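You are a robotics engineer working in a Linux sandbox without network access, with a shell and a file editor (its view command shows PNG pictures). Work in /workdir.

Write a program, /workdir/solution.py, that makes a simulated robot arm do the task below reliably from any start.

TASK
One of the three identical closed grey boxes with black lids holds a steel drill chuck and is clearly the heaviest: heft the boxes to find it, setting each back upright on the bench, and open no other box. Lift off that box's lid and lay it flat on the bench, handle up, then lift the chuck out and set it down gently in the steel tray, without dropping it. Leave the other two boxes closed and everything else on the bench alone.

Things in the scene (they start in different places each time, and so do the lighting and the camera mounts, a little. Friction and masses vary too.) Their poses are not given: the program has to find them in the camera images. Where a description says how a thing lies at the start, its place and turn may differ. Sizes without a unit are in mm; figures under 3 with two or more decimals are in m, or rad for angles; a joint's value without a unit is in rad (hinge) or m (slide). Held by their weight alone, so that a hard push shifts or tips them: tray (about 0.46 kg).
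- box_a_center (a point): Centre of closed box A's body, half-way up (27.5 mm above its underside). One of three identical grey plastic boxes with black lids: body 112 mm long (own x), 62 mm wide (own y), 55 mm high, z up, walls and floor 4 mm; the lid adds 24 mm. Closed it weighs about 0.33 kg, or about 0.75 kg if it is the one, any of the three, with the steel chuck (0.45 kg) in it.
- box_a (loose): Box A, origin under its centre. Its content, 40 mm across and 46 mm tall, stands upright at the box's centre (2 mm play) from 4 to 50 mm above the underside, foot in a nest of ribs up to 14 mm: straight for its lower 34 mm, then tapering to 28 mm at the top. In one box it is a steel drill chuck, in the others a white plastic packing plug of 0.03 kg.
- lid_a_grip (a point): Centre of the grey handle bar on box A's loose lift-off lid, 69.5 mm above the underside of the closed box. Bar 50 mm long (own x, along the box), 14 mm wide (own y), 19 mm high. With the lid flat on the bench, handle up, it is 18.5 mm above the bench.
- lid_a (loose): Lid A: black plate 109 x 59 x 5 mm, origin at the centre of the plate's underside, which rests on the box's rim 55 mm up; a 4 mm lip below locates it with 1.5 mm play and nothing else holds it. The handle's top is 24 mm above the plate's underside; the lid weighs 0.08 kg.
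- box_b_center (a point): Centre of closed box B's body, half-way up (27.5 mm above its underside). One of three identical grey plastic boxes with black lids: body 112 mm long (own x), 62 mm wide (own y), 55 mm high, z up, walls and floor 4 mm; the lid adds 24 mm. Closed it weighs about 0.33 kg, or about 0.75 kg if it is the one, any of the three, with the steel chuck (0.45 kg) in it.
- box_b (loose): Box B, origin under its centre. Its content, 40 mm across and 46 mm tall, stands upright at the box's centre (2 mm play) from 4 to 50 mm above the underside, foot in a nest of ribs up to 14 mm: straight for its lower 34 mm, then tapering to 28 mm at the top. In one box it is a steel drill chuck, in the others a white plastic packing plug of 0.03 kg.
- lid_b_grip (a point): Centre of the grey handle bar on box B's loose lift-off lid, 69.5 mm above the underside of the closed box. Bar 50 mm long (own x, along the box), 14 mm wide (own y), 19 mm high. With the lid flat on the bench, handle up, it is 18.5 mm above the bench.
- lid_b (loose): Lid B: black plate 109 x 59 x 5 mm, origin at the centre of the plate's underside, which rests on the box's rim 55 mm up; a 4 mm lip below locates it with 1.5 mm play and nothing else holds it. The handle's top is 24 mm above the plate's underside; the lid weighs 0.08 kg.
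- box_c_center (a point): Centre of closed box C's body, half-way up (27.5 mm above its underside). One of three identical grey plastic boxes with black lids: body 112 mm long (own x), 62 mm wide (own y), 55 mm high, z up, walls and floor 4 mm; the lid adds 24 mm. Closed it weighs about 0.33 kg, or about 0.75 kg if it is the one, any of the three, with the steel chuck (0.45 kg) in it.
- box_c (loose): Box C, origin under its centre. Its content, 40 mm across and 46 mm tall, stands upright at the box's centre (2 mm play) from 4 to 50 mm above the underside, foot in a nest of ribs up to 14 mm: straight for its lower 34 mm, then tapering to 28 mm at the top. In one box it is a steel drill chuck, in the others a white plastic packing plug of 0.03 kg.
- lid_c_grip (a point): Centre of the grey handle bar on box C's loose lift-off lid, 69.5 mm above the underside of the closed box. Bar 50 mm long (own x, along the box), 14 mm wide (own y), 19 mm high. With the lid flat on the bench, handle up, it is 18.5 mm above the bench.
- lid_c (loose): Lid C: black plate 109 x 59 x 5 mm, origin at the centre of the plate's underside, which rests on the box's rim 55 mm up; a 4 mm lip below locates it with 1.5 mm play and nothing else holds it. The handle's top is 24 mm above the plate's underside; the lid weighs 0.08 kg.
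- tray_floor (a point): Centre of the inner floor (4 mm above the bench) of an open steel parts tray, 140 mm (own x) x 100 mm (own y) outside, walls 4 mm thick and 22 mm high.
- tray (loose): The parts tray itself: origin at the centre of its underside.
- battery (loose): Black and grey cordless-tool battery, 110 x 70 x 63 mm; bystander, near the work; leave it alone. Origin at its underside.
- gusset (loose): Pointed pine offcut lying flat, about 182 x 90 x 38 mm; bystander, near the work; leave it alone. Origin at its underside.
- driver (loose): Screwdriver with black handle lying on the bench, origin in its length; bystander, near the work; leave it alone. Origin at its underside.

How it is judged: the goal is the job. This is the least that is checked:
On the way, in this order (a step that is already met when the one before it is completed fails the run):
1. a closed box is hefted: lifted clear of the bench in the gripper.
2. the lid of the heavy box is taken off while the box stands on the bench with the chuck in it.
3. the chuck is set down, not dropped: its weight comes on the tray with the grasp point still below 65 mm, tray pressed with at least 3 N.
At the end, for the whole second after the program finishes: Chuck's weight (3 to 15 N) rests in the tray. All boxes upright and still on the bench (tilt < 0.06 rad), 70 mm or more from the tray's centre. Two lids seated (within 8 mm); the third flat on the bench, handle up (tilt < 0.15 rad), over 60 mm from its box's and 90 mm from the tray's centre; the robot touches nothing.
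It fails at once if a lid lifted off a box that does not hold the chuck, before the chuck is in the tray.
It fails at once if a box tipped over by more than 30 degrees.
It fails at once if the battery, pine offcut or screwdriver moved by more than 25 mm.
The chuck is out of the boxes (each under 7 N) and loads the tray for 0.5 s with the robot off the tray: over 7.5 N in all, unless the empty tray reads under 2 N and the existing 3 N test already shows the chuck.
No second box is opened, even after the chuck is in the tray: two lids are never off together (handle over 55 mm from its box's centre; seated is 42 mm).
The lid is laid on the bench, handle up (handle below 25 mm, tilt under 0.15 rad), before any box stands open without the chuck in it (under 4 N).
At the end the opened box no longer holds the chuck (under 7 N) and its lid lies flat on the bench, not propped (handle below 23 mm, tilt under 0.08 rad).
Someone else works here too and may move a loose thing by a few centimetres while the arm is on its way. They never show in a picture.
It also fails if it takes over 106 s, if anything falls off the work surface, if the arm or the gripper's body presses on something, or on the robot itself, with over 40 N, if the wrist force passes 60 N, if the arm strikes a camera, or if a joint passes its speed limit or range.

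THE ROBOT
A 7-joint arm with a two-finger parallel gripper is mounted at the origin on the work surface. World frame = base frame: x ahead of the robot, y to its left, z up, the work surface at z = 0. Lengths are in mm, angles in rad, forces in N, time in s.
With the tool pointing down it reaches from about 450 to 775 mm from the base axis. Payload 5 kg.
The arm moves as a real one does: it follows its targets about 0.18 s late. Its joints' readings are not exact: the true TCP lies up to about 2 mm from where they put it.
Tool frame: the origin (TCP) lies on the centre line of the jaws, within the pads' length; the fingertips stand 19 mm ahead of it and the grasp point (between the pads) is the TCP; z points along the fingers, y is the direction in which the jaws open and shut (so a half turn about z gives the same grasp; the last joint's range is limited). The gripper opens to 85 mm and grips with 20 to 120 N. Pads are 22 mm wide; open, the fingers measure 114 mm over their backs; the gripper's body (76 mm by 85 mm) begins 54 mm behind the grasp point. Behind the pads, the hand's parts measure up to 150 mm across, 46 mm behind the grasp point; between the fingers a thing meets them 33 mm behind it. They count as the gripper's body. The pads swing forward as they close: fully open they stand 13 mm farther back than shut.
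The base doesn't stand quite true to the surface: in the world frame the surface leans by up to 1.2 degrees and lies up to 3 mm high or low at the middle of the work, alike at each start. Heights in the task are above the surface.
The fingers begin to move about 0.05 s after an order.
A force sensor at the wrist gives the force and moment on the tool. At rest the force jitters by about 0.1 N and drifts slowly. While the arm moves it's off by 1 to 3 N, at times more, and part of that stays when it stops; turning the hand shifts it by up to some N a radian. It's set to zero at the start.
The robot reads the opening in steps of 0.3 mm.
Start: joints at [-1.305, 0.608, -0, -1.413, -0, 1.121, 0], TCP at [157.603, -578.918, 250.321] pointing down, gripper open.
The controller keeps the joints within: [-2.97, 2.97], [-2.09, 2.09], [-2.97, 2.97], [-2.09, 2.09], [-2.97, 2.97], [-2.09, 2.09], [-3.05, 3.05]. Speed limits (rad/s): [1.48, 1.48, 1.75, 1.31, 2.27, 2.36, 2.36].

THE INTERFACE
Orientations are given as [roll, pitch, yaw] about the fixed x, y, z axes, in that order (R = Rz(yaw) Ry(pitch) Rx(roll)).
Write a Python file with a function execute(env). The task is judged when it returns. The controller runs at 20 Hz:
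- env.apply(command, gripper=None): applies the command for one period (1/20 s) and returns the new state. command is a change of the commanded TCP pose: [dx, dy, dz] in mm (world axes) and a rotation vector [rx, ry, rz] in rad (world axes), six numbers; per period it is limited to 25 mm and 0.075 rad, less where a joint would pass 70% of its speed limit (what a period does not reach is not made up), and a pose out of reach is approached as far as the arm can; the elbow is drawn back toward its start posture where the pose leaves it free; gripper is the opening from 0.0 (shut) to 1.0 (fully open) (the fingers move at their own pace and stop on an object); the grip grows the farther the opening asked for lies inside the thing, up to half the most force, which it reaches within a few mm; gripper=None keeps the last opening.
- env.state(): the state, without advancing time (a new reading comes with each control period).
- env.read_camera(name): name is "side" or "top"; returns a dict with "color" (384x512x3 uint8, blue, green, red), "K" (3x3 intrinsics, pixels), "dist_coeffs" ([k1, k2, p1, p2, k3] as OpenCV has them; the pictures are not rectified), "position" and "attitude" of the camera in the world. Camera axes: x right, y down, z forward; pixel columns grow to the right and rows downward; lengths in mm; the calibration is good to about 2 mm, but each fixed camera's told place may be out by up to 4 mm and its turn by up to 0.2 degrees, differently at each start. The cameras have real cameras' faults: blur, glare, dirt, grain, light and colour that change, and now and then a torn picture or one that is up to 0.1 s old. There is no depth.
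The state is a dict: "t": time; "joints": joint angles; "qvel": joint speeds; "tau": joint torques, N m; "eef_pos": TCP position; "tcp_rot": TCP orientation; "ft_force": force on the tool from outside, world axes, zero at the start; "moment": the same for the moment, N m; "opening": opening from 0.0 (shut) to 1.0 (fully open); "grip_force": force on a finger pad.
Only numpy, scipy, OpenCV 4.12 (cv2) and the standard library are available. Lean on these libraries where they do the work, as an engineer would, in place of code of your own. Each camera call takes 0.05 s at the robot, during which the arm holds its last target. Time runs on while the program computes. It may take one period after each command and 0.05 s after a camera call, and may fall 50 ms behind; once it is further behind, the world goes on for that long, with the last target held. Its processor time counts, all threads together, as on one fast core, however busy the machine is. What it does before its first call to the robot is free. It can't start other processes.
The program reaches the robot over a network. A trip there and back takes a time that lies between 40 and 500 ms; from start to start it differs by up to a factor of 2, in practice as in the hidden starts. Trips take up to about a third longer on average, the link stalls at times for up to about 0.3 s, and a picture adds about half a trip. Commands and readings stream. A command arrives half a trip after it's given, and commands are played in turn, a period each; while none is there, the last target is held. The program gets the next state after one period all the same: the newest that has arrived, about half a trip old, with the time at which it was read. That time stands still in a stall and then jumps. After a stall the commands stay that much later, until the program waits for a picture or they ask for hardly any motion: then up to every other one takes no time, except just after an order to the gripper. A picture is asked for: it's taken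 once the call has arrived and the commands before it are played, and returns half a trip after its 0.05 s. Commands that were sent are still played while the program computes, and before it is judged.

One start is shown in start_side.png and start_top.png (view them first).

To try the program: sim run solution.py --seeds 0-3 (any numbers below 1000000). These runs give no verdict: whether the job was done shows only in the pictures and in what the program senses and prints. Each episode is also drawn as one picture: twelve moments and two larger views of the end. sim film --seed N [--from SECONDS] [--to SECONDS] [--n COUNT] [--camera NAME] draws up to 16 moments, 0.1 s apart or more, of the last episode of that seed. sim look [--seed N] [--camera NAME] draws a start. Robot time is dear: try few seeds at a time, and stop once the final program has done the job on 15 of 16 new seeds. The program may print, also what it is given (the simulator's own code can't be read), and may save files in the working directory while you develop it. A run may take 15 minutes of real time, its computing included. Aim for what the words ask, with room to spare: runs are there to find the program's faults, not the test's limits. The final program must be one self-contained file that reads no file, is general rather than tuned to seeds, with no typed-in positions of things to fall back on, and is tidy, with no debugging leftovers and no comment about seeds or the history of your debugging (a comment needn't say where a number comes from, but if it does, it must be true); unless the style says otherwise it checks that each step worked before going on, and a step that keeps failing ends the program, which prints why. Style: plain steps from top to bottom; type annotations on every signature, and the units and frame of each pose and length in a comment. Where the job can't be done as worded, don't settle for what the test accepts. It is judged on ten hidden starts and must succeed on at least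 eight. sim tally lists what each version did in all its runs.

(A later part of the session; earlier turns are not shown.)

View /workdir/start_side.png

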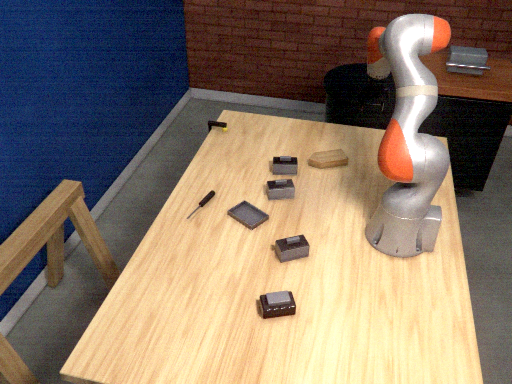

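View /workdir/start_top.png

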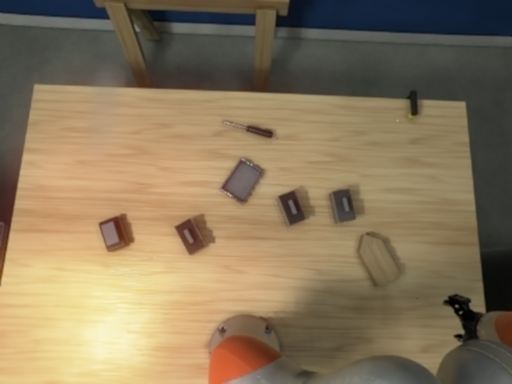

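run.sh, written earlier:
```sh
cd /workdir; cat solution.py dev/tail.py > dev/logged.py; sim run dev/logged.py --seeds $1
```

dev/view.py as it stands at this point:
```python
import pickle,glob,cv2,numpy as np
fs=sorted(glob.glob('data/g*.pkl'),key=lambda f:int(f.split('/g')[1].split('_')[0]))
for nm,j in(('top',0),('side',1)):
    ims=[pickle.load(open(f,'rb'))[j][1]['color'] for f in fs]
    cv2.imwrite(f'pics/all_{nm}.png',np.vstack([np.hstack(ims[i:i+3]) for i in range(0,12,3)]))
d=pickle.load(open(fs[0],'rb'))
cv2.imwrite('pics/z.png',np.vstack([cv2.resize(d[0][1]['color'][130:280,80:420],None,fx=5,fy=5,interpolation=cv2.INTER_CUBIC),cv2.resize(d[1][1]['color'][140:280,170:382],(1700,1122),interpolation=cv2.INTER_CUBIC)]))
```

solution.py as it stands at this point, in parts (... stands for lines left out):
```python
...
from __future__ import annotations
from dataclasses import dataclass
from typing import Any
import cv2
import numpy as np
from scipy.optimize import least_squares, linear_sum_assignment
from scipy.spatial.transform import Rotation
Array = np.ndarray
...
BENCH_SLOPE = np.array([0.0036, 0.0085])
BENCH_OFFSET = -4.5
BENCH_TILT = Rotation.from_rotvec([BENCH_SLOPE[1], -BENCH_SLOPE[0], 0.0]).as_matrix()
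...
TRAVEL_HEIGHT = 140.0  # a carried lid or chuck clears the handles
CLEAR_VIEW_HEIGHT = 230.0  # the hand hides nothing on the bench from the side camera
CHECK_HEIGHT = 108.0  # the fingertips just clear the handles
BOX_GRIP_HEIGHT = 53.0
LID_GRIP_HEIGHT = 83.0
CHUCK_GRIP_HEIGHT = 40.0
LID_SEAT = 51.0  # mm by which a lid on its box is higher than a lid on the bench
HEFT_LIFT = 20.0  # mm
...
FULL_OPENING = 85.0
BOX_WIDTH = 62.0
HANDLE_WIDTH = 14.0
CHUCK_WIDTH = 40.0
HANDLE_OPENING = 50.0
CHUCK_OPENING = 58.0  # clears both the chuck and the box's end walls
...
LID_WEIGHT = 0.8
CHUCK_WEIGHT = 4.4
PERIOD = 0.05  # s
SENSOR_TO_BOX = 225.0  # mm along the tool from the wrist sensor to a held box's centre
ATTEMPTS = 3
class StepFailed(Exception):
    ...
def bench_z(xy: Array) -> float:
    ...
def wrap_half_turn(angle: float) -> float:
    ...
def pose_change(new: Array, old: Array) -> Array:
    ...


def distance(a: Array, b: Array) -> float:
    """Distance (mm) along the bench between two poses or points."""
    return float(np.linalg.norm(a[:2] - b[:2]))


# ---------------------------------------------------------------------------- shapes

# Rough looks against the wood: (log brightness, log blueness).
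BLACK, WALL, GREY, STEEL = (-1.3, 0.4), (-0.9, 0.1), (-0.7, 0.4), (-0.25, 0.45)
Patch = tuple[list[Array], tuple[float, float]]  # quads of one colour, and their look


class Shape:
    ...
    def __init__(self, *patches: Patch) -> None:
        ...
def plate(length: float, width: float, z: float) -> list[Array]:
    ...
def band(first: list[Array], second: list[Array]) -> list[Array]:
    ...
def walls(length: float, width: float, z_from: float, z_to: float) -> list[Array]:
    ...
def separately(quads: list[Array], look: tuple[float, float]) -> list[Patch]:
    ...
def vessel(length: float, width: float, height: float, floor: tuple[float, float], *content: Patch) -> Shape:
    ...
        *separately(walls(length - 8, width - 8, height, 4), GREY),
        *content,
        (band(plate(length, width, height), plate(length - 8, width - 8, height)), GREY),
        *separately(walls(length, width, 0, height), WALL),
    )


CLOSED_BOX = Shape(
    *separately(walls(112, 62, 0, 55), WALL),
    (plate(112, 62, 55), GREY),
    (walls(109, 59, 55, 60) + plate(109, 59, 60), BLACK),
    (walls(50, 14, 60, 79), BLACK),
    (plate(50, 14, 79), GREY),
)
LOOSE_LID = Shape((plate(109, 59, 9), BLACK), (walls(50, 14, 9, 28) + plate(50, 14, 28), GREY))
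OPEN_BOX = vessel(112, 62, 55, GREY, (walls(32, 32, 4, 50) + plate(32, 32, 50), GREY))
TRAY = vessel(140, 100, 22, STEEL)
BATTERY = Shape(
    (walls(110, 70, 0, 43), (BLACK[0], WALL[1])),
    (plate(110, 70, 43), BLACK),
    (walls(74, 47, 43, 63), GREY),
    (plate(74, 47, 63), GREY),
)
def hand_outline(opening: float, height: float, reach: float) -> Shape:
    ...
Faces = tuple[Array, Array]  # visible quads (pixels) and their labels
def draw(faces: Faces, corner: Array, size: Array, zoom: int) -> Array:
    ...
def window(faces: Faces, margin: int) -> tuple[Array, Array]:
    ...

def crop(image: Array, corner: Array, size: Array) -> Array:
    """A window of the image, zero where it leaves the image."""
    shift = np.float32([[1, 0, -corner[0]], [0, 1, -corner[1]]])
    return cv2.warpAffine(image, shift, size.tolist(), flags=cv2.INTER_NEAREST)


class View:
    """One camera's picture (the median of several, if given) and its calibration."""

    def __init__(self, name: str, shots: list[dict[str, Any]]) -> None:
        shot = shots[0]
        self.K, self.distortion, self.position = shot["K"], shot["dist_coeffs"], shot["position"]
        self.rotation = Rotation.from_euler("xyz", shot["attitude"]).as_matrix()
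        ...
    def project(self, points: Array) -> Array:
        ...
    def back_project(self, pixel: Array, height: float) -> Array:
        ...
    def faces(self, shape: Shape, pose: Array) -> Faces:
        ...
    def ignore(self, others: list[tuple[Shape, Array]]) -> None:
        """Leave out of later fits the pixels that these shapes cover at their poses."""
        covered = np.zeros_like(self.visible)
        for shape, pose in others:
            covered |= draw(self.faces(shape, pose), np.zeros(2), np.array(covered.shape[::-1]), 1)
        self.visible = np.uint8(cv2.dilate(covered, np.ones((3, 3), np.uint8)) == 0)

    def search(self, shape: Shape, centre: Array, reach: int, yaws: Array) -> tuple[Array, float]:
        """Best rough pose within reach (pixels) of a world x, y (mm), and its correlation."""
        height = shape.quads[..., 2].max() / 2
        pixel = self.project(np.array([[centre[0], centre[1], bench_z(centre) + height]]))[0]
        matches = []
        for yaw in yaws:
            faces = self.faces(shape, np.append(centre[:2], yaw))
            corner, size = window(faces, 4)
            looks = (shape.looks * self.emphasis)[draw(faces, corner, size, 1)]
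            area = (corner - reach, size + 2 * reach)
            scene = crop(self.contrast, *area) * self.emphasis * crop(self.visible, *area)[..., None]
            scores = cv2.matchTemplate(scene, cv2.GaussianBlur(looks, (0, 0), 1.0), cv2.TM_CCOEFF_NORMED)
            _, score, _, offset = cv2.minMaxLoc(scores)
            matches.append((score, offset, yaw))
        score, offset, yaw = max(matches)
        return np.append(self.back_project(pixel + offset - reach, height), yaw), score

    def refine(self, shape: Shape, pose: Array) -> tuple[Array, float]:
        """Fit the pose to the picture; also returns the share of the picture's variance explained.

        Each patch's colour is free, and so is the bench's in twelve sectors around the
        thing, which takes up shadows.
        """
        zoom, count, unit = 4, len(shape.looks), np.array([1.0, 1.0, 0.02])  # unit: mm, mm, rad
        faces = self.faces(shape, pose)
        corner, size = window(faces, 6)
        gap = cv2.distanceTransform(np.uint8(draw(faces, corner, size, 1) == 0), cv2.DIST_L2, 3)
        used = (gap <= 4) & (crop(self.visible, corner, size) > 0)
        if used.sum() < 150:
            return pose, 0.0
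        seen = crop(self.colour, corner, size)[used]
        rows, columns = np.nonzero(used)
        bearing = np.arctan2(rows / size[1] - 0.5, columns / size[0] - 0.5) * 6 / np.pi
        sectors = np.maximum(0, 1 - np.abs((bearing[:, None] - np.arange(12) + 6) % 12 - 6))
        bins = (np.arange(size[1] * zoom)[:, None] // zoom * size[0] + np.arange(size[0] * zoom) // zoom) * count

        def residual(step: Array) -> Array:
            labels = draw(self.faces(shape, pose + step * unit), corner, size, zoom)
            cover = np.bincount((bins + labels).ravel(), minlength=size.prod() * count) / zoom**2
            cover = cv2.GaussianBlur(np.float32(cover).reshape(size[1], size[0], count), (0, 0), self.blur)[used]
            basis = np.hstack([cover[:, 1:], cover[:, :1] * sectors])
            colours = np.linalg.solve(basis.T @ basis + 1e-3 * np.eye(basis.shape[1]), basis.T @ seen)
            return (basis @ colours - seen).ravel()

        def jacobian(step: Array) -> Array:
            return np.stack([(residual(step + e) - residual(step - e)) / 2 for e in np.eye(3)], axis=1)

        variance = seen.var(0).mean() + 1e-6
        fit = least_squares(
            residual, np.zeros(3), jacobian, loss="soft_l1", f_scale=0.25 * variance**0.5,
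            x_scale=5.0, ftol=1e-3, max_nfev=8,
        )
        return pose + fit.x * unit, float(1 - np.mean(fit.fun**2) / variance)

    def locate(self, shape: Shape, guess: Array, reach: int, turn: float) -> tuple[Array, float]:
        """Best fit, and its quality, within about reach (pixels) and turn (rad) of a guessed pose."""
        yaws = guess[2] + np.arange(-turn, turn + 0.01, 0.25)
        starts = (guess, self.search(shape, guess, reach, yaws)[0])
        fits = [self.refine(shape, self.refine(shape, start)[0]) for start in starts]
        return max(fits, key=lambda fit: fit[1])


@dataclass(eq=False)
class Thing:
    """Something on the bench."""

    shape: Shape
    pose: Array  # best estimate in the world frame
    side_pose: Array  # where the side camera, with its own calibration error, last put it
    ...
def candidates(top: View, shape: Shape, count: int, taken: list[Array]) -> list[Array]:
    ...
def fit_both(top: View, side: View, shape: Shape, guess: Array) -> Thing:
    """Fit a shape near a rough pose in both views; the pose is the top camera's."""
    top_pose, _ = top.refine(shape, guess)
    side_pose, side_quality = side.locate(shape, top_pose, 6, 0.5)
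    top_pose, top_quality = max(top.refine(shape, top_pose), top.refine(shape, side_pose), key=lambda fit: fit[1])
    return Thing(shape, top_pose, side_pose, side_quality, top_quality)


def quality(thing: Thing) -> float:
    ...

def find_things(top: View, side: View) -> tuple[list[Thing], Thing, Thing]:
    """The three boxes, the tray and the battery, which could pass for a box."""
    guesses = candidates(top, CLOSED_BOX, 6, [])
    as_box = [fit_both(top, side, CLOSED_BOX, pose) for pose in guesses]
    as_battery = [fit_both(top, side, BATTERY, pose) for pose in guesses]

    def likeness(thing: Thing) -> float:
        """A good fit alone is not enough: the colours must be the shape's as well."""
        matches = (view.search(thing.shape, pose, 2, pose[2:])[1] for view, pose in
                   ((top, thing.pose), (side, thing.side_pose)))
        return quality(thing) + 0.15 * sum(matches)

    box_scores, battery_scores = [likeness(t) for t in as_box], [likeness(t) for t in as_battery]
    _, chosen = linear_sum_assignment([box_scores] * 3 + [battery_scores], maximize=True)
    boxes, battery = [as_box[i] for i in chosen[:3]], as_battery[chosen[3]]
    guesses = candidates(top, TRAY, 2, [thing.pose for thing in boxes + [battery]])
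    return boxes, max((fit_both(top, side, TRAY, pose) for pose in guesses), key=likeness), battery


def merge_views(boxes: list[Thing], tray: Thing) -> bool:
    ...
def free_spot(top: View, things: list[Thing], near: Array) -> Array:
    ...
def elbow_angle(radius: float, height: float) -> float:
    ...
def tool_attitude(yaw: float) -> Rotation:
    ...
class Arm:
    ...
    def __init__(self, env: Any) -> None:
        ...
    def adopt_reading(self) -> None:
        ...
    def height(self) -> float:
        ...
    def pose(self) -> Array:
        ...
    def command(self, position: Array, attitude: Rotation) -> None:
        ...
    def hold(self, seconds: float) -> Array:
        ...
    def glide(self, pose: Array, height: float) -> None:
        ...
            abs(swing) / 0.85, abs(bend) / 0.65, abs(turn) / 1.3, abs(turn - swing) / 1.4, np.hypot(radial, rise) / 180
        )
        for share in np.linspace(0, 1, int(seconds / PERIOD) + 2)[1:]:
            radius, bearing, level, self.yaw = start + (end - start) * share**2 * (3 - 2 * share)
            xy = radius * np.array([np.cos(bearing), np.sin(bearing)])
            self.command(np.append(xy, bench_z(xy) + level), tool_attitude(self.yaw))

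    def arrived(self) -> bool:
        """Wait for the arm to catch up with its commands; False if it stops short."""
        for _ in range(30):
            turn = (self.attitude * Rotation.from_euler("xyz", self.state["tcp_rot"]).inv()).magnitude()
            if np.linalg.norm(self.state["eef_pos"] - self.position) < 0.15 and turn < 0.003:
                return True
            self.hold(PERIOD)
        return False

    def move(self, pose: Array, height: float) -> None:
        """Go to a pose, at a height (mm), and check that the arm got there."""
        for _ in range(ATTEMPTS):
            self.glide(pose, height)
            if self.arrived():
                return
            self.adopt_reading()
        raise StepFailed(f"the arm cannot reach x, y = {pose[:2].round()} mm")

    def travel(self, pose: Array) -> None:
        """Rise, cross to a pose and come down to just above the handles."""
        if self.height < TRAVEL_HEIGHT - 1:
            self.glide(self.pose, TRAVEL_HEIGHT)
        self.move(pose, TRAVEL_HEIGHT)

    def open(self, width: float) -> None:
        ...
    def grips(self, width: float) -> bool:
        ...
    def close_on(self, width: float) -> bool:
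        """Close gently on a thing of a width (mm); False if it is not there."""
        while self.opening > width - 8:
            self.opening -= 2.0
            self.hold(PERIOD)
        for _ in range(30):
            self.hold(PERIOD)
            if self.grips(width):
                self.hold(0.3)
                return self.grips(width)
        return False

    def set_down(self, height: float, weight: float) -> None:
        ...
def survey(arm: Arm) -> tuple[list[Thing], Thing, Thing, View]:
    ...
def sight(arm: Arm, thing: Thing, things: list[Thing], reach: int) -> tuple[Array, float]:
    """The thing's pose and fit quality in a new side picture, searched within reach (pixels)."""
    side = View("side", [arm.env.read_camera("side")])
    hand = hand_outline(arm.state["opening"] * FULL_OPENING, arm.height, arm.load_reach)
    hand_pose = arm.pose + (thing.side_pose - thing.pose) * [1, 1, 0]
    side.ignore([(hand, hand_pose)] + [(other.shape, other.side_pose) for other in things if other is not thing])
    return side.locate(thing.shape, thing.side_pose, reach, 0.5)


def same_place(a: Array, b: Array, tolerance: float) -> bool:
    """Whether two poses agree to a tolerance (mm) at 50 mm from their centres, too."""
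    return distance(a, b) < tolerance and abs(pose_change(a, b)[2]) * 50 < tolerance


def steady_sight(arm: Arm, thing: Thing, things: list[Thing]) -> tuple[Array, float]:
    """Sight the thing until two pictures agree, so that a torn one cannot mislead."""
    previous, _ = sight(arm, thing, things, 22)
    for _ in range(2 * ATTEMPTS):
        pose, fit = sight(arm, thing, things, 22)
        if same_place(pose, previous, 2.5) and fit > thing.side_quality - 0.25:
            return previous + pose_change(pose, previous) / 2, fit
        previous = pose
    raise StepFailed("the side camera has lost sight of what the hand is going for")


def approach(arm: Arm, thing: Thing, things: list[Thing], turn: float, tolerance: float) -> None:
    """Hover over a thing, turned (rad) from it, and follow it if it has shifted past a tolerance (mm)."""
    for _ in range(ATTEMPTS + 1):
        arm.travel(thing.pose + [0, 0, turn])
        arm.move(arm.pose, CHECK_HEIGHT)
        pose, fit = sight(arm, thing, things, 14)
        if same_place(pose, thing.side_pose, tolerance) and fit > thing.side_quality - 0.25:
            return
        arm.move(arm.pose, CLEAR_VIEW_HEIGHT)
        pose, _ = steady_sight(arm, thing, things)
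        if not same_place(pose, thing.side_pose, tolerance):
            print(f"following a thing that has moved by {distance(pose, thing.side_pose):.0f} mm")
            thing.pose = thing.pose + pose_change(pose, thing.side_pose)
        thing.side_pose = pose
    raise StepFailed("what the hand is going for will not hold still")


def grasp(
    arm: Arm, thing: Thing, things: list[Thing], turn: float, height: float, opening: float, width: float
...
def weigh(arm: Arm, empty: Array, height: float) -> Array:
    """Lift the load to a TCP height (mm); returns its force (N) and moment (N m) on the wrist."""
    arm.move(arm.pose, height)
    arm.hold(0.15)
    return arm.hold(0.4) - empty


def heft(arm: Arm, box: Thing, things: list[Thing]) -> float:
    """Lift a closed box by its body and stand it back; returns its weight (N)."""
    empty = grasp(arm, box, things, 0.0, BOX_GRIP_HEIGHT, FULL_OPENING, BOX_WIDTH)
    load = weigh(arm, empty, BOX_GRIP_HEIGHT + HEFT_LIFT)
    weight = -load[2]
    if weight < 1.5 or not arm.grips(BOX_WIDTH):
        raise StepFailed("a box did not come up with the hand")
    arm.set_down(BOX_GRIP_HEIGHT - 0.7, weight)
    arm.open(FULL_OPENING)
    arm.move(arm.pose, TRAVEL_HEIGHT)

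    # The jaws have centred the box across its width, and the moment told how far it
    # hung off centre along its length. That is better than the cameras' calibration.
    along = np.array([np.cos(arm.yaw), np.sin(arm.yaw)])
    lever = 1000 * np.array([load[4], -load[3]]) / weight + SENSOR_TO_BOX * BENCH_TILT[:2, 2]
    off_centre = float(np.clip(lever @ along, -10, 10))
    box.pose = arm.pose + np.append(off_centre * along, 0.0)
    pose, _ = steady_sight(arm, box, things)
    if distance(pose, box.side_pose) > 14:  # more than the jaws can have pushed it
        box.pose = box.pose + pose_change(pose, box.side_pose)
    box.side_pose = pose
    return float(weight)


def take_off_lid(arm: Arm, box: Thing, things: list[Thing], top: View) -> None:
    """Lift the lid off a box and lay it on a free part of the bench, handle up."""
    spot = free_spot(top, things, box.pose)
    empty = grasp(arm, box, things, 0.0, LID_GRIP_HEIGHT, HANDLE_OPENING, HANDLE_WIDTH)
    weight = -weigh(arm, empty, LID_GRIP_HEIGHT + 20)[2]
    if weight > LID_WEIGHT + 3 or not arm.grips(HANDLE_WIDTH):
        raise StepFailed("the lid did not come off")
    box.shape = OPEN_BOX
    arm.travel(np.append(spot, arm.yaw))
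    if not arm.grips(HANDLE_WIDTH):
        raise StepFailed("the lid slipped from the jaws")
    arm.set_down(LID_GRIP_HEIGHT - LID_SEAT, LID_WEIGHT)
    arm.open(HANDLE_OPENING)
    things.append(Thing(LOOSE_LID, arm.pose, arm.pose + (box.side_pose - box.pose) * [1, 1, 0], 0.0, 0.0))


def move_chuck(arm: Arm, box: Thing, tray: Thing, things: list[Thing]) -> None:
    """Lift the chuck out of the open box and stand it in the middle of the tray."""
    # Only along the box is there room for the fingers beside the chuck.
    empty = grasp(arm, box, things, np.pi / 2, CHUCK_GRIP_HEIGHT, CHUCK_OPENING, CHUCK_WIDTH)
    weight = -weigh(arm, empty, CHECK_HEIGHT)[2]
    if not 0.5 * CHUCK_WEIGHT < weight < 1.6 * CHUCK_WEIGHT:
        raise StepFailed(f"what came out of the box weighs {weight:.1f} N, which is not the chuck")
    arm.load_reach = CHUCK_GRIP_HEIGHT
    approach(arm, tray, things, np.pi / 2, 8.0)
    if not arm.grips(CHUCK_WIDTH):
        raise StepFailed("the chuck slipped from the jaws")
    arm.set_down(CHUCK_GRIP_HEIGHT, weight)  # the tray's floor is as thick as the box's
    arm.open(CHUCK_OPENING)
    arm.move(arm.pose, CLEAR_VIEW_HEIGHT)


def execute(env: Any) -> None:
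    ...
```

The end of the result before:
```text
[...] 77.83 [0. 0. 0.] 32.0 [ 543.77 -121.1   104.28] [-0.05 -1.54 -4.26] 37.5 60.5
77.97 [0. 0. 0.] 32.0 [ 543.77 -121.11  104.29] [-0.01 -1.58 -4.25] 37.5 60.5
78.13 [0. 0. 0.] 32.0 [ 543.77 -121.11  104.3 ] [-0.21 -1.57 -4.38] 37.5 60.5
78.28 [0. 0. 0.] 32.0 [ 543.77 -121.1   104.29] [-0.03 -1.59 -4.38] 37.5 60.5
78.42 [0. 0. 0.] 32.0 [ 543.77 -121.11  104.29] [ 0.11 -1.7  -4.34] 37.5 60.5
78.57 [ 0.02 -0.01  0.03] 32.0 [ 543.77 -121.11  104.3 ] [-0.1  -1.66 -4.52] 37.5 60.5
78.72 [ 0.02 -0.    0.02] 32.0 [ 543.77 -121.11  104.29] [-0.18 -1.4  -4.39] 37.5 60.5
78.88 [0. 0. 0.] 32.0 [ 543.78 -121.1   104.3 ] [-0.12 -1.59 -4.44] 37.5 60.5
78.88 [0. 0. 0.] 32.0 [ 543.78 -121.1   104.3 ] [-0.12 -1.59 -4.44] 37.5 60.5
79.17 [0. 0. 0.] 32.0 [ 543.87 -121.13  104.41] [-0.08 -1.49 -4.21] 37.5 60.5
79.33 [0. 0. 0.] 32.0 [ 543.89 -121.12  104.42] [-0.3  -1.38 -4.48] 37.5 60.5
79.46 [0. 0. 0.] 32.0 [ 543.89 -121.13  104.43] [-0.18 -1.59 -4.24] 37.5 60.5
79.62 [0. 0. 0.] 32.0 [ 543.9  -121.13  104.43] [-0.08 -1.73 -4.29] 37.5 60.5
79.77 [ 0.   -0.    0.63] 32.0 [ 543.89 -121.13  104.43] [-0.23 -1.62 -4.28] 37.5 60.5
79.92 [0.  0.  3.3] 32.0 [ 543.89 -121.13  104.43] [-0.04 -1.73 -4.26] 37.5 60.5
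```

```bash
cd /workdir; python3 - <<'E'
s=open('solution.py').read()
a=s.index('    def arrived(');b=s.index('    def move(')
s=s[:a]+'''    def arrived(self) -> bool:
        """Wait for the arm to catch up with its commands; False if it stops short."""
        for _ in range(30):
            turn = (self.attitude * Rotation.from_euler("xyz", self.state["tcp_rot"]).inv()).magnitude()
            if np.linalg.norm(self.state["eef_pos"] - self.position) < 0.7 and turn < 0.005:
                return True
            self.hold(PERIOD)
        return False

'''+s[b:]
a=s.index('    def travel(');b=s.index('    def open(')
s=s[:a]+'''    def travel(self, pose: Array, height: float) -> None:
        """Rise, cross to a pose and come down there to a height (mm)."""
        if self.height < TRAVEL_HEIGHT - 1:
            self.glide(self.pose, TRAVEL_HEIGHT)
        if not same_place(pose, self.pose, 1.0):
            self.glide(pose, TRAVEL_HEIGHT)
        self.move(pose, height)

'''+s[b:]
s=s.replace('''        arm.travel(thing.pose + [0, 0, turn])
        arm.move(arm.pose, CHECK_HEIGHT)
''','''        arm.travel(thing.pose + [0, 0, turn], CHECK_HEIGHT)
''').replace("arm.travel(np.append(spot, arm.yaw))","arm.travel(np.append(spot, arm.yaw), CHECK_HEIGHT)")
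a=s.index('def same_place');b=s.index('def steady_sight');sp=s[a:b];s=s[:a]+s[b:]
s=s.replace("# ---------------------------------------------------------------------------- shapes",sp+"# ---------------------------------------------------------------------------- shapes")
s=s.replace('''        while self.opening > width - 8:
            self.opening -= 2.0
            self.hold(PERIOD)
        for _ in range(30):
            self.hold(PERIOD)
            if self.grips(width):
                self.hold(0.3)
                return self.grips(width)
        return False
''','''        while self.opening > width + 3:
            self.opening = max(self.opening - 3.0, width + 3)
            self.hold(PERIOD)
        # The pads swing forward as they squeeze; rising a little spares the bench that push.
        while self.opening > width - 7:
            self.opening -= 0.8
            self.command(self.position + [0.0, 0.0, 0.12], self.attitude)
        for _ in range(20):
            self.hold(PERIOD)
            if self.grips(width):
                return True
        return False
''')
s=s.replace("arm.set_down(BOX_GRIP_HEIGHT - 0.7, weight)","arm.set_down(BOX_GRIP_HEIGHT + 1.0, weight)")
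s=s.replace("arm.set_down(LID_GRIP_HEIGHT - LID_SEAT, LID","arm.set_down(LID_GRIP_HEIGHT + 1.0 - LID_SEAT, LID").replace("arm.set_down(CHUCK_GRIP_HEIGHT, w","arm.set_down(CHUCK_GRIP_HEIGHT + 1.0, w")
s=s.replace("    arm.hold(0.15)\n    return arm.hold(0.4)","    arm.hold(0.25)\n    return arm.hold(0.4)")
s=s.replace("off_centre = float(np.clip(lever @ along, -10, 10))","off_centre = 0.6 * float(np.clip(lever @ along, -10, 10))")
open('solution.py','w').write(s)
E
bash dev/run.sh 2-5
```

```text
seed 2: ran (81.38 s, 2.03 s of it while the program computed)
  peaks (forces smoothed over 0.04 s; joint_speed as a share of its limit): {'wrist_N': 14.68, 'joint_speed': 0.42}; upsets: ['tray was moved 19 mm at 4.9 s']
  printed:
    6.6 sight 0 h 108 [ 0.61 -0.29  0.6 ] q 0.94 0.96
    10.9 weigh [ 0.03 -0.09 -4.12] along/across [-4.4  -4.97] w 60.2 grip 65 at [620.15 -31.38   0.51]
    14.3 set_down dz -0.24 Fz 4.6
    16.2 sight 0 h 140 [ 0.87 -0.42  0.42] q 0.95 0.96
    16.2 sight 0 h 140 [ 0.89 -0.48  0.37] q 0.95 0.96
    19.2 sight 1 h 108 [ 0.26 -0.35 -0.26] q 0.92 0.94
    23.6 weigh [ 0.02  0.09 -2.9 ] along/across [-2.97  0.68] w 60.2 grip 65 at [504.92 124.7   -0.18]
    26.8 set_down dz -0.21 Fz 3.3
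    28.6 sight 1 h 140 [0.04 0.96 0.1 ] q 0.93 0.94
    28.6 sight 1 h 140 [0.2  0.92 0.11] q 0.93 0.94
    31.2 sight 2 h 108 [-0.43 -0.14 -0.1 ] q 0.94 0.94
    35.5 weigh [ 0.21 -0.15 -7.82] along/across [-4.89 -2.84] w 60.2 grip 66 at [366.13 221.32   0.55]
    38.6 set_down dz -0.19 Fz 6.9
    40.5 sight 2 h 140 [-0.26 -0.17  0.01] q 0.95 0.94
    40.5 sight 2 h 140 [-0.17 -0.28  0.14] q 0.95 0.94
    box weights (N): [4.1 2.9 7.8]
    42.3 sight 2 h 108 [-0.13  0.03 -0.06] q 0.94 0.94
    46.6 weigh [-0.12 -0.36 -1.47] along/across [-3.23 -9.08] w 12.3 grip 60 at [363.63 219.79   0.55]
    55.6 set_down dz -0.81 Fz 2.9
    60.7 sight 2 h 108 [0. 0. 0.] q 0.82 0.94
    65.4 weigh [-0.14 -0.31 -4.42] along/across [-1.83  1.94] w 37.5 grip 61 at [363.63 219.79   2.12]
    68.9 sight 3 h 108 [15.77 -8.59 -0.56] q 0.93 0.95
    70.9 sight 3 h 230 [16.8  -8.9  -0.31] q 0.95 0.95
    70.9 sight 3 h 230 [16.8  -8.89 -0.31] q 0.95 0.95
    following a thing that has moved by 19 mm
    73.4 sight 3 h 108 [-0.26  0.2   0.25] q 0.94 0.95
    77.3 set_down dz -0.56 Fz 4.3
    done: the chuck is in the tray
    peaks [(33.8, 18.6), (38.7, 15.9), (26.9, 9.3), (14.4, 8.7)] r97528
seed 3: ran (89.23 s, 1.97 s of it while the program computed)
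  peaks (forces smoothed over 0.04 s; joint_speed as a share of its limit): {'wrist_N': 13.78, 'joint_speed': 0.44}; upsets: ['tray was moved 25 mm at 4.9 s']
  printed:
    6.9 sight 1 h 108 [-0.31 -0.09 -0.11] q 0.89 0.92
    11.6 weigh [ 0.09 -0.23 -7.09] along/across [-1.5  -1.95] w 60.2 grip 66 at [ 573.77 -166.34   -0.97]
    14.7 set_down dz -0.17 Fz 2.3
    16.7 sight 1 h 140 [-0.  0. -0.] q 0.9 0.92
    16.7 sight 1 h 140 [0. 0. 0.] q 0.91 0.92
    20.8 sight 2 h 108 [-0.34 -0.82 -0.36] q 0.92 0.94
    25.3 weigh [ 0.06  0.1  -3.86] along/across [-0.67 -1.78] w 60.2 grip 65 at [517.55 236.62   0.84]
    29.2 set_down dz -0.23 Fz 3.8
    31.2 sight 2 h 140 [ 0.46 -1.99 -0.93] q 0.92 0.94
    31.2 sight 2 h 140 [ 0.45 -1.64 -0.55] q 0.91 0.94
    34.1 sight 0 h 108 [-0.05 -0.15 -0.15] q 0.9 0.9
    38.6 weigh [-0.66  0.06 -3.71] along/across [ 0.45 -2.78] w 60.2 grip 65 at [335.39 319.54   1.04]
    42.7 set_down dz -0.21 Fz 5.9
    44.7 sight 0 h 140 [ 1.16 -0.66  0.2 ] q 0.88 0.9
    44.7 sight 0 h 140 [ 1.19 -0.97  0.25] q 0.88 0.9
    box weights (N): [7.1 3.9 3.7]
    49.2 sight 1 h 108 [-0.26  0.05  0.17] q 0.89 0.92
    53.7 weigh [-0.19  0.16 -1.16] along/across [ 3.58 -1.99] w 12.3 grip 60 at [ 573.26 -165.6    -0.97]
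    62.0 set_down dz -0.39 Fz 3.5
    67.0 sight 1 h 108 [-0.69  0.78 -0.4 ] q 0.81 0.92
    72.0 weigh [-0.55 -0.02 -4.41] along/across [0.7  1.82] w 37.5 grip 61 at [ 573.26 -165.6    -2.54]
    75.4 sight 3 h 108 [-13.63  22.09   0.07] q 0.67 0.76
    77.6 sight 3 h 230 [-12.86  22.04  -0.28] q 0.72 0.76
    77.6 sight 3 h 230 [-13.32  21.88  -0.34] q 0.73 0.76
    following a thing that has moved by 26 mm
    80.4 sight 3 h 108 [-0.26  0.94  0.21] q 0.69 0.76
    84.9 set_down dz -0.39 Fz 2.8
    done: the chuck is in the tray
    peaks [(36.9, 20.7), (42.9, 14.1), (23.5, 13.7), (14.9, 11.1)] r26538
seed 4: ran (78.61 s, 1.93 s of it while the program computed)
  peaks (forces smoothed over 0.04 s; joint_speed as a share of its limit): {'wrist_N': 12.16, 'joint_speed': 0.39}
  printed:
    6.4 sight 1 h 108 [-0.04  0.12  0.07] q 0.9 0.92
    11.1 weigh [-0.58 -0.38 -2.95] along/across [7.75 3.61] w 60.2 grip 65 at [ 551.52 -298.06   -0.31]
    14.5 set_down dz -0.16 Fz 2.3
    16.4 sight 1 h 140 [0.87 3.87 1.88] q 0.91 0.92
    16.4 sight 1 h 140 [0.83 2.79 1.14] q 0.91 0.92
    19.7 sight 2 h 108 [-0.23  2.01 -0.45] q 0.9 0.84
    24.2 weigh [-0.07 -0.18 -3.59] along/across [-1.43 -2.57] w 60.2 grip 65 at [489.77 124.71   0.3 ]
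    27.9 set_down dz -0.2 Fz 3.6
    29.9 sight 2 h 140 [-1.01  3.59  0.14] q 0.9 0.84
    29.9 sight 2 h 140 [-0.87  3.54  0.52] q 0.91 0.84
    32.7 sight 0 h 108 [0. 0. 0.] q 0.75 0.86
    37.3 weigh [ 0.23  0.28 -8.08] along/across [-1.03 -3.07] w 60.2 grip 66 at [547.59 251.47  -0.07]
    40.2 set_down dz -0.1 Fz 2.0
    42.3 sight 0 h 140 [-0.2   1.85  0.37] q 0.77 0.86
    42.3 sight 0 h 140 [-0.64  1.25 -0.2 ] q 0.78 0.86
    box weights (N): [3.  3.6 8.1]
    44.0 sight 0 h 108 [0. 0. 0.] q 0.77 0.86
    48.4 weigh [ 0.4   0.57 -1.27] along/across [-10.34 -17.72] w 12.3 grip 60 at [546.97 251.52  -0.07]
    56.6 set_down dz -0.44 Fz 2.8
    61.5 sight 0 h 108 [0.52 1.11 0.64] q 0.73 0.86
    66.4 weigh [-0.04 -0.14 -5.42] along/across [ 0.03 -0.42] w 37.5 grip 61 at [546.97 251.52  -1.64]
    69.9 sight 3 h 108 [ 0.19 -0.72 -0.88] q 0.82 0.85
    74.2 set_down dz -0.05 Fz 4.1
    done: the chuck is in the tray
    peaks [(74.4, 13.2), (22.5, 12.9), (40.4, 11.5), (28.1, 10.2)] r17643
seed 5: ran (75.31 s, 2.12 s of it while the program computed)
  peaks (forces smoothed over 0.04 s; joint_speed as a share of its limit): {'wrist_N': 10.96, 'joint_speed': 0.49}
  printed:
    6.3 sight 0 h 108 [ 0.02  0.01 -0.  ] q 0.9 0.91
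    10.7 weigh [ 0.51 -0.01 -3.85] along/across [-13.64   2.59] w 60.2 grip 65 at [ 560.84 -151.13    0.01]
    13.8 set_down dz -0.19 Fz 3.6
    15.6 sight 0 h 140 [0. 0. 0.] q 0.9 0.91
    15.6 sight 0 h 140 [0. 0. 0.] q 0.9 0.91
    18.6 sight 1 h 108 [ 0.43 -0.18  0.26] q 0.87 0.89
    22.9 weigh [ 0.21  0.4  -3.48] along/across [-4.42 -6.94] w 60.2 grip 65 at [535.21 231.45  -0.12]
    26.0 set_down dz -0.17 Fz 3.5
    27.8 sight 1 h 140 [ 0.4  -0.24 -0.34] q 0.9 0.89
    27.8 sight 1 h 140 [ 0.37 -0.31 -0.35] q 0.9 0.89
    30.1 sight 2 h 108 [ 0.29 -1.04 -0.74] q 0.88 0.89
    34.4 weigh [ 0.57  0.47 -7.36] along/across [-6.5  -5.38] w 60.2 grip 66 at [456.56 384.55  -0.01]
    37.1 set_down dz -0.13 Fz 5.2
    39.1 sight 2 h 140 [ 0.06 -1.13 -0.62] q 0.9 0.89
    39.1 sight 2 h 140 [ 0.01 -1.07 -0.74] q 0.9 0.89
    box weights (N): [3.8 3.5 7.4]
    41.0 sight 2 h 108 [-0.02 -0.08  0.03] q 0.89 0.89
    45.1 weigh [ 0.29  0.07 -0.94] along/across [-15.17   5.66] w 12.3 grip 60 at [452.66 384.57  -0.01]
    53.9 set_down dz -0.39 Fz 1.8
    59.3 sight 2 h 108 [-0.24  0.76  0.18] q 0.75 0.89
    64.2 weigh [ 0.07 -0.08 -5.2 ] along/across [-3.79  3.83] w 37.5 grip 61 at [452.66 384.57   1.56]
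    67.5 sight 3 h 108 [-0. -0.  0.] q 0.93 0.93
    71.3 set_down dz -0.07 Fz 4.5
    done: the chuck is in the tray
    peaks [(37.2, 11.1), (71.4, 10.8), (9.0, 10.2), (21.1, 9.3)] r4137
seed 2 drawn, picture: /workdir/pics/film_43_2.png
seed 3 drawn, picture: /workdir/pics/film_43_3.png
seed 4 drawn, picture: /workdir/pics/film_43_4.png
seed 5 drawn, picture: /workdir/pics/film_43_5.png
4 run
```

```bash
cd /workdir; cat > dev/t7.py <<'E'
import sys; sys.path.insert(0,'.')
import solution as S_
from solution import *
import pickle,glob,time,collections
cv2.setNumThreads(1);np.set_printoptions(precision=2,suppress=True,linewidth=200)
rng=np.random.default_rng(0); st=collections.defaultdict(list); T=[]
for f in sorted(glob.glob('data/r[0-9]*.pkl')):
    L,S=pickle.load(open(f,'rb'))
    for n,shot,m in S:
        if not m or round(m['h'])==140: continue
        v=View('side',[shot]); i=m['i']; sh=[getattr(S_,k) for k in m['shapes']]
        v.ignore([(hand_outline(m['op'],m['h'],m['lr']),m['arm']+(m['sp'][i]-m['pose'][i])*[1,1,0])]+[(sh[j],m['sp'][j]) for j in range(len(sh)) if j!=i])
        p0,q0=v.locate(sh[i],m['p'],14,.5)
        for k in range(4):
            a=rng.uniform(0,6.3);r=rng.uniform(15,50);g=m['p']+[r*np.cos(a),r*np.sin(a),rng.uniform(-.3,.3)]
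            p,q=v.locate(sh[i],g,14,.5)
            ok=same_place(p,m['p'],4); st[m['shapes'][i]].append((ok,same_place(p,g,4),q0))
            if not ok: print(f,m['t'],m['shapes'][i],round(m['h']),pose_change(p,m['p']),round(q,2),round(q0,2))
        if m['shapes'][i]!='CLOSED_BOX' or q0<.85:
            lo=v.project(np.array([[*m['p'][:2],30.]]))[0].astype(int)-30
            im=cv2.resize(crop(shot['color'],lo,np.array([60,60])),(240,240),interpolation=cv2.INTER_CUBIC); im2=im.copy()
            im2[cv2.resize(crop(v.visible,lo,np.array([60,60])),(240,240),interpolation=0)==0,1]=160
            cv2.polylines(im2,list(((v.faces(sh[i],p0)[0]-lo+.5)*4).astype(np.int32)),True,(255,255,0))
            cv2.putText(im,'%.2f'%q0,(2,15),0,.5,(0,0,0));T.append((q0,np.hstack([im,im2])))
for k,v in st.items(): v=np.array(v);print(k,len(v),'recovered',v[:,0].mean(),'missed',v[:,1].sum(),'q',np.percentile(v[:,2],[0,10,50]))
T=[t for _,t in sorted(T,key=lambda k:k[0])][:18]
cv2.imwrite('pics/z.png',np.vstack([np.hstack(T[i:i+3]) for i in range(0,len(T)-2,3)]))
E
OPENBLAS_NUM_THREADS=1 python3 dev/t7.py
```

View /workdir/pics/z.png

```text
data/r1458.pkl 37.9 CLOSED_BOX 108 [ 0.44 -1.51  0.08] 0.89 0.94
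data/r17643.pkl 32.7 CLOSED_BOX 108 [ 0.57 11.82  0.25] 0.71 0.75
data/r17643.pkl 32.7 CLOSED_BOX 108 [ 0.33 12.59  0.07] 0.72 0.75
data/r17643.pkl 32.7 CLOSED_BOX 108 [ 12.21 -51.93   0.21] 0.71 0.75
data/r17643.pkl 32.7 CLOSED_BOX 108 [ 0.69 10.74  0.1 ] 0.74 0.75
data/r17643.pkl 44.0 CLOSED_BOX 108 [ 0.28 12.74  0.11] 0.73 0.77
data/r17643.pkl 44.0 CLOSED_BOX 108 [ 0.31 12.72  0.09] 0.73 0.77
data/r17643.pkl 44.0 CLOSED_BOX 108 [ 0.32 13.04  0.1 ] 0.73 0.77
data/r17643.pkl 44.0 CLOSED_BOX 108 [ 0.31 12.98  0.09] 0.73 0.77
data/r26538.pkl 34.1 CLOSED_BOX 108 [-11.36   6.06  -0.18] 0.69 0.9
data/r26538.pkl 34.1 CLOSED_BOX 108 [-11.44   4.68  -0.18] 0.7 0.9
data/r26538.pkl 34.1 CLOSED_BOX 108 [-11.6    6.04  -0.18] 0.69 0.9
data/r26538.pkl 77.6 TRAY 230 [-1.34  5.87 -0.01] 0.66 0.72
data/r26538.pkl 77.6 TRAY 230 [ 4.96 -0.35  0.  ] 0.73 0.72
data/r26538.pkl 77.6 TRAY 230 [ 7.05 -0.56 -0.01] 0.74 0.73
data/r4137.pkl 18.6 CLOSED_BOX 108 [0.89 4.08 0.17] 0.8 0.87
data/r97528.pkl 31.2 CLOSED_BOX 108 [ 2.19  9.76 -0.32] 0.78 0.94
data/r97528.pkl 60.7 OPEN_BOX 108 [-6.67 53.7   0.  ] 0.83 0.82
data/r97528.pkl 60.7 OPEN_BOX 108 [-6.51 53.78  0.  ] 0.83 0.82
CLOSED_BOX 96 recovered 0.8541666666666666 missed 0.0 q [0.75 0.87 0.92]
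OPEN_BOX 24 recovered 0.9166666666666666 missed 0.0 q [0.73 0.73 0.81]
TRAY 48 recovered 0.9375 missed 0.0 q [0.67 0.69 0.88]
```

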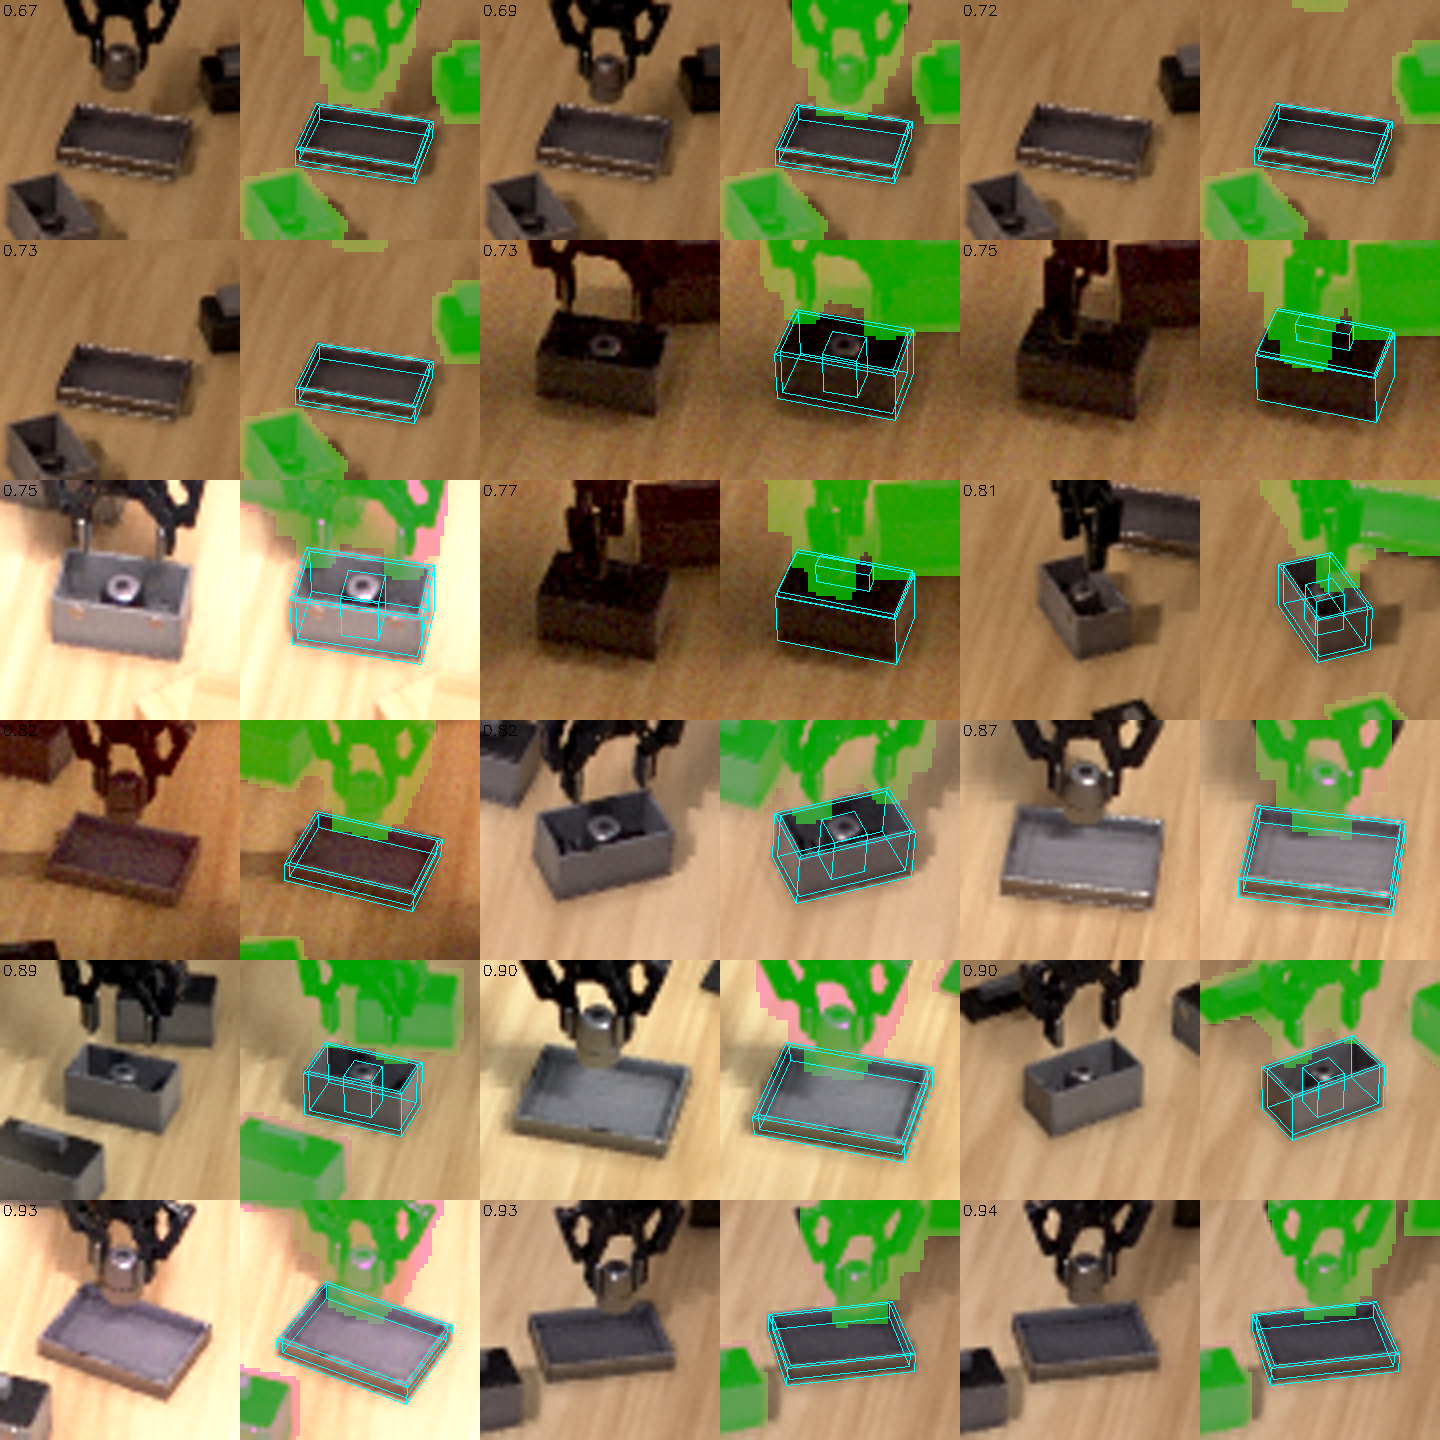

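```bash
cd /workdir; python3 - <<'E'
s=open('solution.py').read()
a=s.index('    def search(');b=s.index('    def refine(')
s=s[:a]+'''    def search(self, shape: Shape, centre: Array, reach: int, yaws: Array) -> tuple[Array, float]:
        """Best rough pose within reach (pixels) of a world x, y (mm), and its correlation."""
        height = shape.quads[..., 2].max() / 2
        pixel = self.project(np.array([[centre[0], centre[1], bench_z(centre) + height]]))[0]
        matches = []
        for yaw in yaws:
            faces = self.faces(shape, np.append(centre[:2], yaw))
            corner, size = window(faces, 4)
            looks = cv2.GaussianBlur((shape.looks * self.emphasis)[draw(faces, corner, size, 1)], (0, 0), 1.0)
            area = (corner - reach, size + 2 * reach)
            scores = correlate(crop(self.contrast, *area) * self.emphasis, crop(self.visible, *area), looks)
            _, score, _, offset = cv2.minMaxLoc(scores)
            matches.append((score, offset, yaw))
        score, offset, yaw = max(matches)
        return np.append(self.back_project(pixel + offset - reach, height), yaw), score

'''+s[b:]
s=s.replace('''class View:''','''def correlate(scene: Array, visible: Array, template: Array) -> Array:
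    """Normalised correlation of a template over a scene, counting visible pixels only."""
    if visible.all():
        return cv2.matchTemplate(scene, template, cv2.TM_CCOEFF_NORMED)

    def total(image: Array, kernel: Array) -> Array:
        return cv2.matchTemplate(np.float32(image * visible), np.float32(kernel), cv2.TM_CCORR)

    ones = np.ones(template.shape[:2])
    count = total(1.0, ones) + 1.0
    product, scene_spread, template_spread = 0.0, 1e-3, 1e-3
    for seen, drawn in zip(cv2.split(scene), cv2.split(template)):
        seen_sum, drawn_sum = total(seen, ones), total(1.0, drawn)
        product += total(seen, drawn) - seen_sum * drawn_sum / count
        scene_spread += total(seen**2, ones) - seen_sum**2 / count
        template_spread += total(1.0, drawn**2) - drawn_sum**2 / count
    return product / np.sqrt(np.abs(scene_spread * template_spread)) * (count > 0.4 * ones.size)


class View:''')
a=s.index('    def locate(');b=s.index('@dataclass(eq')
s=s[:a]+'''    def likeness(self, shape: Shape, pose: Array, fit: float) -> float:
        """A fit's quality plus a bonus for the colours being the shape's own."""
        return fit + 0.3 * self.search(shape, pose, 1, pose[2:])[1]

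    def locate(self, shape: Shape, guess: Array, reach: int) -> tuple[Array, float]:
        """Best fit, and its quality, within about reach (pixels) and 0.5 rad of a guessed pose."""
        found, _ = self.search(shape, guess, reach, guess[2] + np.linspace(-0.5, 0.5, 7))
        # Seen obliquely, rim and foot edges can be mistaken for each other: start from either side.
        nudge = np.append(8 * (found[:2] - self.position[:2]) / distance(found, self.position), 0.0)
        fits = [self.refine(shape, start) for start in (guess, found + nudge, found - nudge)]
        pose, _ = max(fits, key=lambda fit: self.likeness(shape, *fit))
        return self.refine(shape, pose)


'''+s[b:]
s=s.replace("side.locate(shape, top_pose, 6, 0.5)","side.locate(shape, top_pose, 6)").replace("thing.side_pose, reach, 0.5)","thing.side_pose, reach)")
a=s.index('    def likeness(thing');b=s.index('    box_scores, battery')
s=s[:a]+'''    def likeness(thing: Thing) -> float:
        from_top = top.likeness(thing.shape, thing.pose, thing.top_quality)
        return from_top + side.likeness(thing.shape, thing.side_pose, thing.side_quality)

'''+s[b:]
open('solution.py','w').write(s)
E
sed -i 's/,14,.5)/,14)/' dev/t7.py
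cat > dev/t8.py <<'E'
import sys; sys.path.insert(0,'.')
from solution import *
import pickle,glob,time
cv2.setNumThreads(1);np.set_printoptions(precision=2,suppress=True,linewidth=200)
rng=np.random.default_rng(0);E=[];TT=[]
fs=sorted(glob.glob('data/g*.pkl'),key=lambda f:(int(f.split('/g')[1].split('_')[0]),f))
for k,f in enumerate(fs):
    d=pickle.load(open(f,'rb'));t=time.process_time()
    top=View('top',[d[i][1] for i in (0,2,4)]); side=View('side',[d[i][1] for i in (1,3,5)])
    boxes,tray,bat=find_things(top,side); TT.append(time.process_time()-t)
    D=np.array([pose_change(b.side_pose,b.pose) for b in boxes+[tray]])*[1,1,57];D-=np.median(D[:3],0)*[1,1,0]
    if np.abs(D).max()>6 or min(map(quality,boxes+[tray]))<.8:print(k,'mismatch',D.ravel().round(0),[round(quality(b),2) for b in boxes+[tray]])
    assert merge_views(boxes,tray); th=boxes+[tray,bat]
    for j in (1,3,5):
        v=View('side',[d[j][1]])
        for b in th[:4]:
            v.ignore([(o.shape,o.side_pose) for o in th if o is not b])
            a=rng.uniform(0,6.3);r=rng.uniform(15,50);g=b.side_pose+[r*np.cos(a),r*np.sin(a),rng.uniform(-.3,.3)]
            p,q=v.locate(b.shape,g,22);e=pose_change(p,b.side_pose)*[1,1,50];E.append(np.abs(e))
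            if np.abs(e).max()>(6 if b is tray else 3): print(k,j,b is tray,e,round(q,2),round(b.side_quality,2))
print(np.percentile(E,[50,90,99],axis=0),np.mean(TT))
E
export OPENBLAS_NUM_THREADS=1; python3 dev/t7.py > /tmp/a & python3 dev/t8.py; wait; cat /tmp/a
```

```text
1 mismatch [ 0.  0.  0. -1.  0. -1.  0. -2.  1. -7.  3. -0.] [0.95, 0.93, 0.92, 0.9]
10 mismatch [-0. -1. -0.  0.  1. -0.  0.  0.  1. -6.  2.  0.] [0.93, 0.92, 0.92, 0.92]
13 1 False [-3.1  27.34 -4.16] 0.65 0.85
13 1 False [-8.65 52.16 -1.79] 0.76 0.89
13 1 False [ -8.02  47.17 -12.21] 0.61 0.78
13 3 False [-5.13 31.44 -2.59] 0.64 0.85
13 3 False [-11.88  34.02   4.55] 0.77 0.89
13 3 False [ -7.9   46.32 -11.41] 0.64 0.78
13 5 False [-2.07 21.2  -1.82] 0.67 0.85
13 5 False [-8.48 56.91 -1.99] 0.76 0.89
13 5 False [ -8.45  46.73 -11.9 ] 0.62 0.78
18 1 False [ -1.81  16.44 -13.63] 0.71 0.73
18 1 False [-5.21 51.37 17.81] 0.64 0.84
18 3 False [-0.08  6.26 -3.36] 0.74 0.84
18 5 False [-7.36 48.54 21.65] 0.61 0.84
19 1 False [-14.87  53.8   -7.09] 0.65 0.92
19 3 False [-14.23  54.85  -6.64] 0.64 0.92
19 5 False [-13.78  54.97  -6.39] 0.64 0.92
20 mismatch [-3. -2.  1.  0.  0.  0.  0.  0. -1.  2.  0. -1.] [0.73, 0.93, 0.91, 0.88]
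24 mismatch [ 2.  0.  0. -0.  2.  0.  0. -5. -2.  1.  8. -1.] [0.94, 0.91, 0.93, 0.87]
26 mismatch [-0.  2. -1.  2. -2. -0.  0.  0. -1. -6.  4. -0.] [0.92, 0.93, 0.91, 0.91]
29 5 False [ -2.43  20.81 -43.56] 0.73 0.94
[[ 0.13  0.2   0.22]
 [ 0.55  0.78  1.03]
 [ 8.6  51.92 12.11]] 2.3642244887222224
data/r26538.pkl 77.6 TRAY 230 [ 4.96 -0.35  0.  ] 0.73 0.72
CLOSED_BOX 96 recovered 1.0 missed 0.0 q [0.75 0.87 0.92]
OPEN_BOX 24 recovered 1.0 missed 0.0 q [0.73 0.73 0.81]
TRAY 48 recovered 0.9791666666666666 missed 0.0 q [0.67 0.69 0.88]
```

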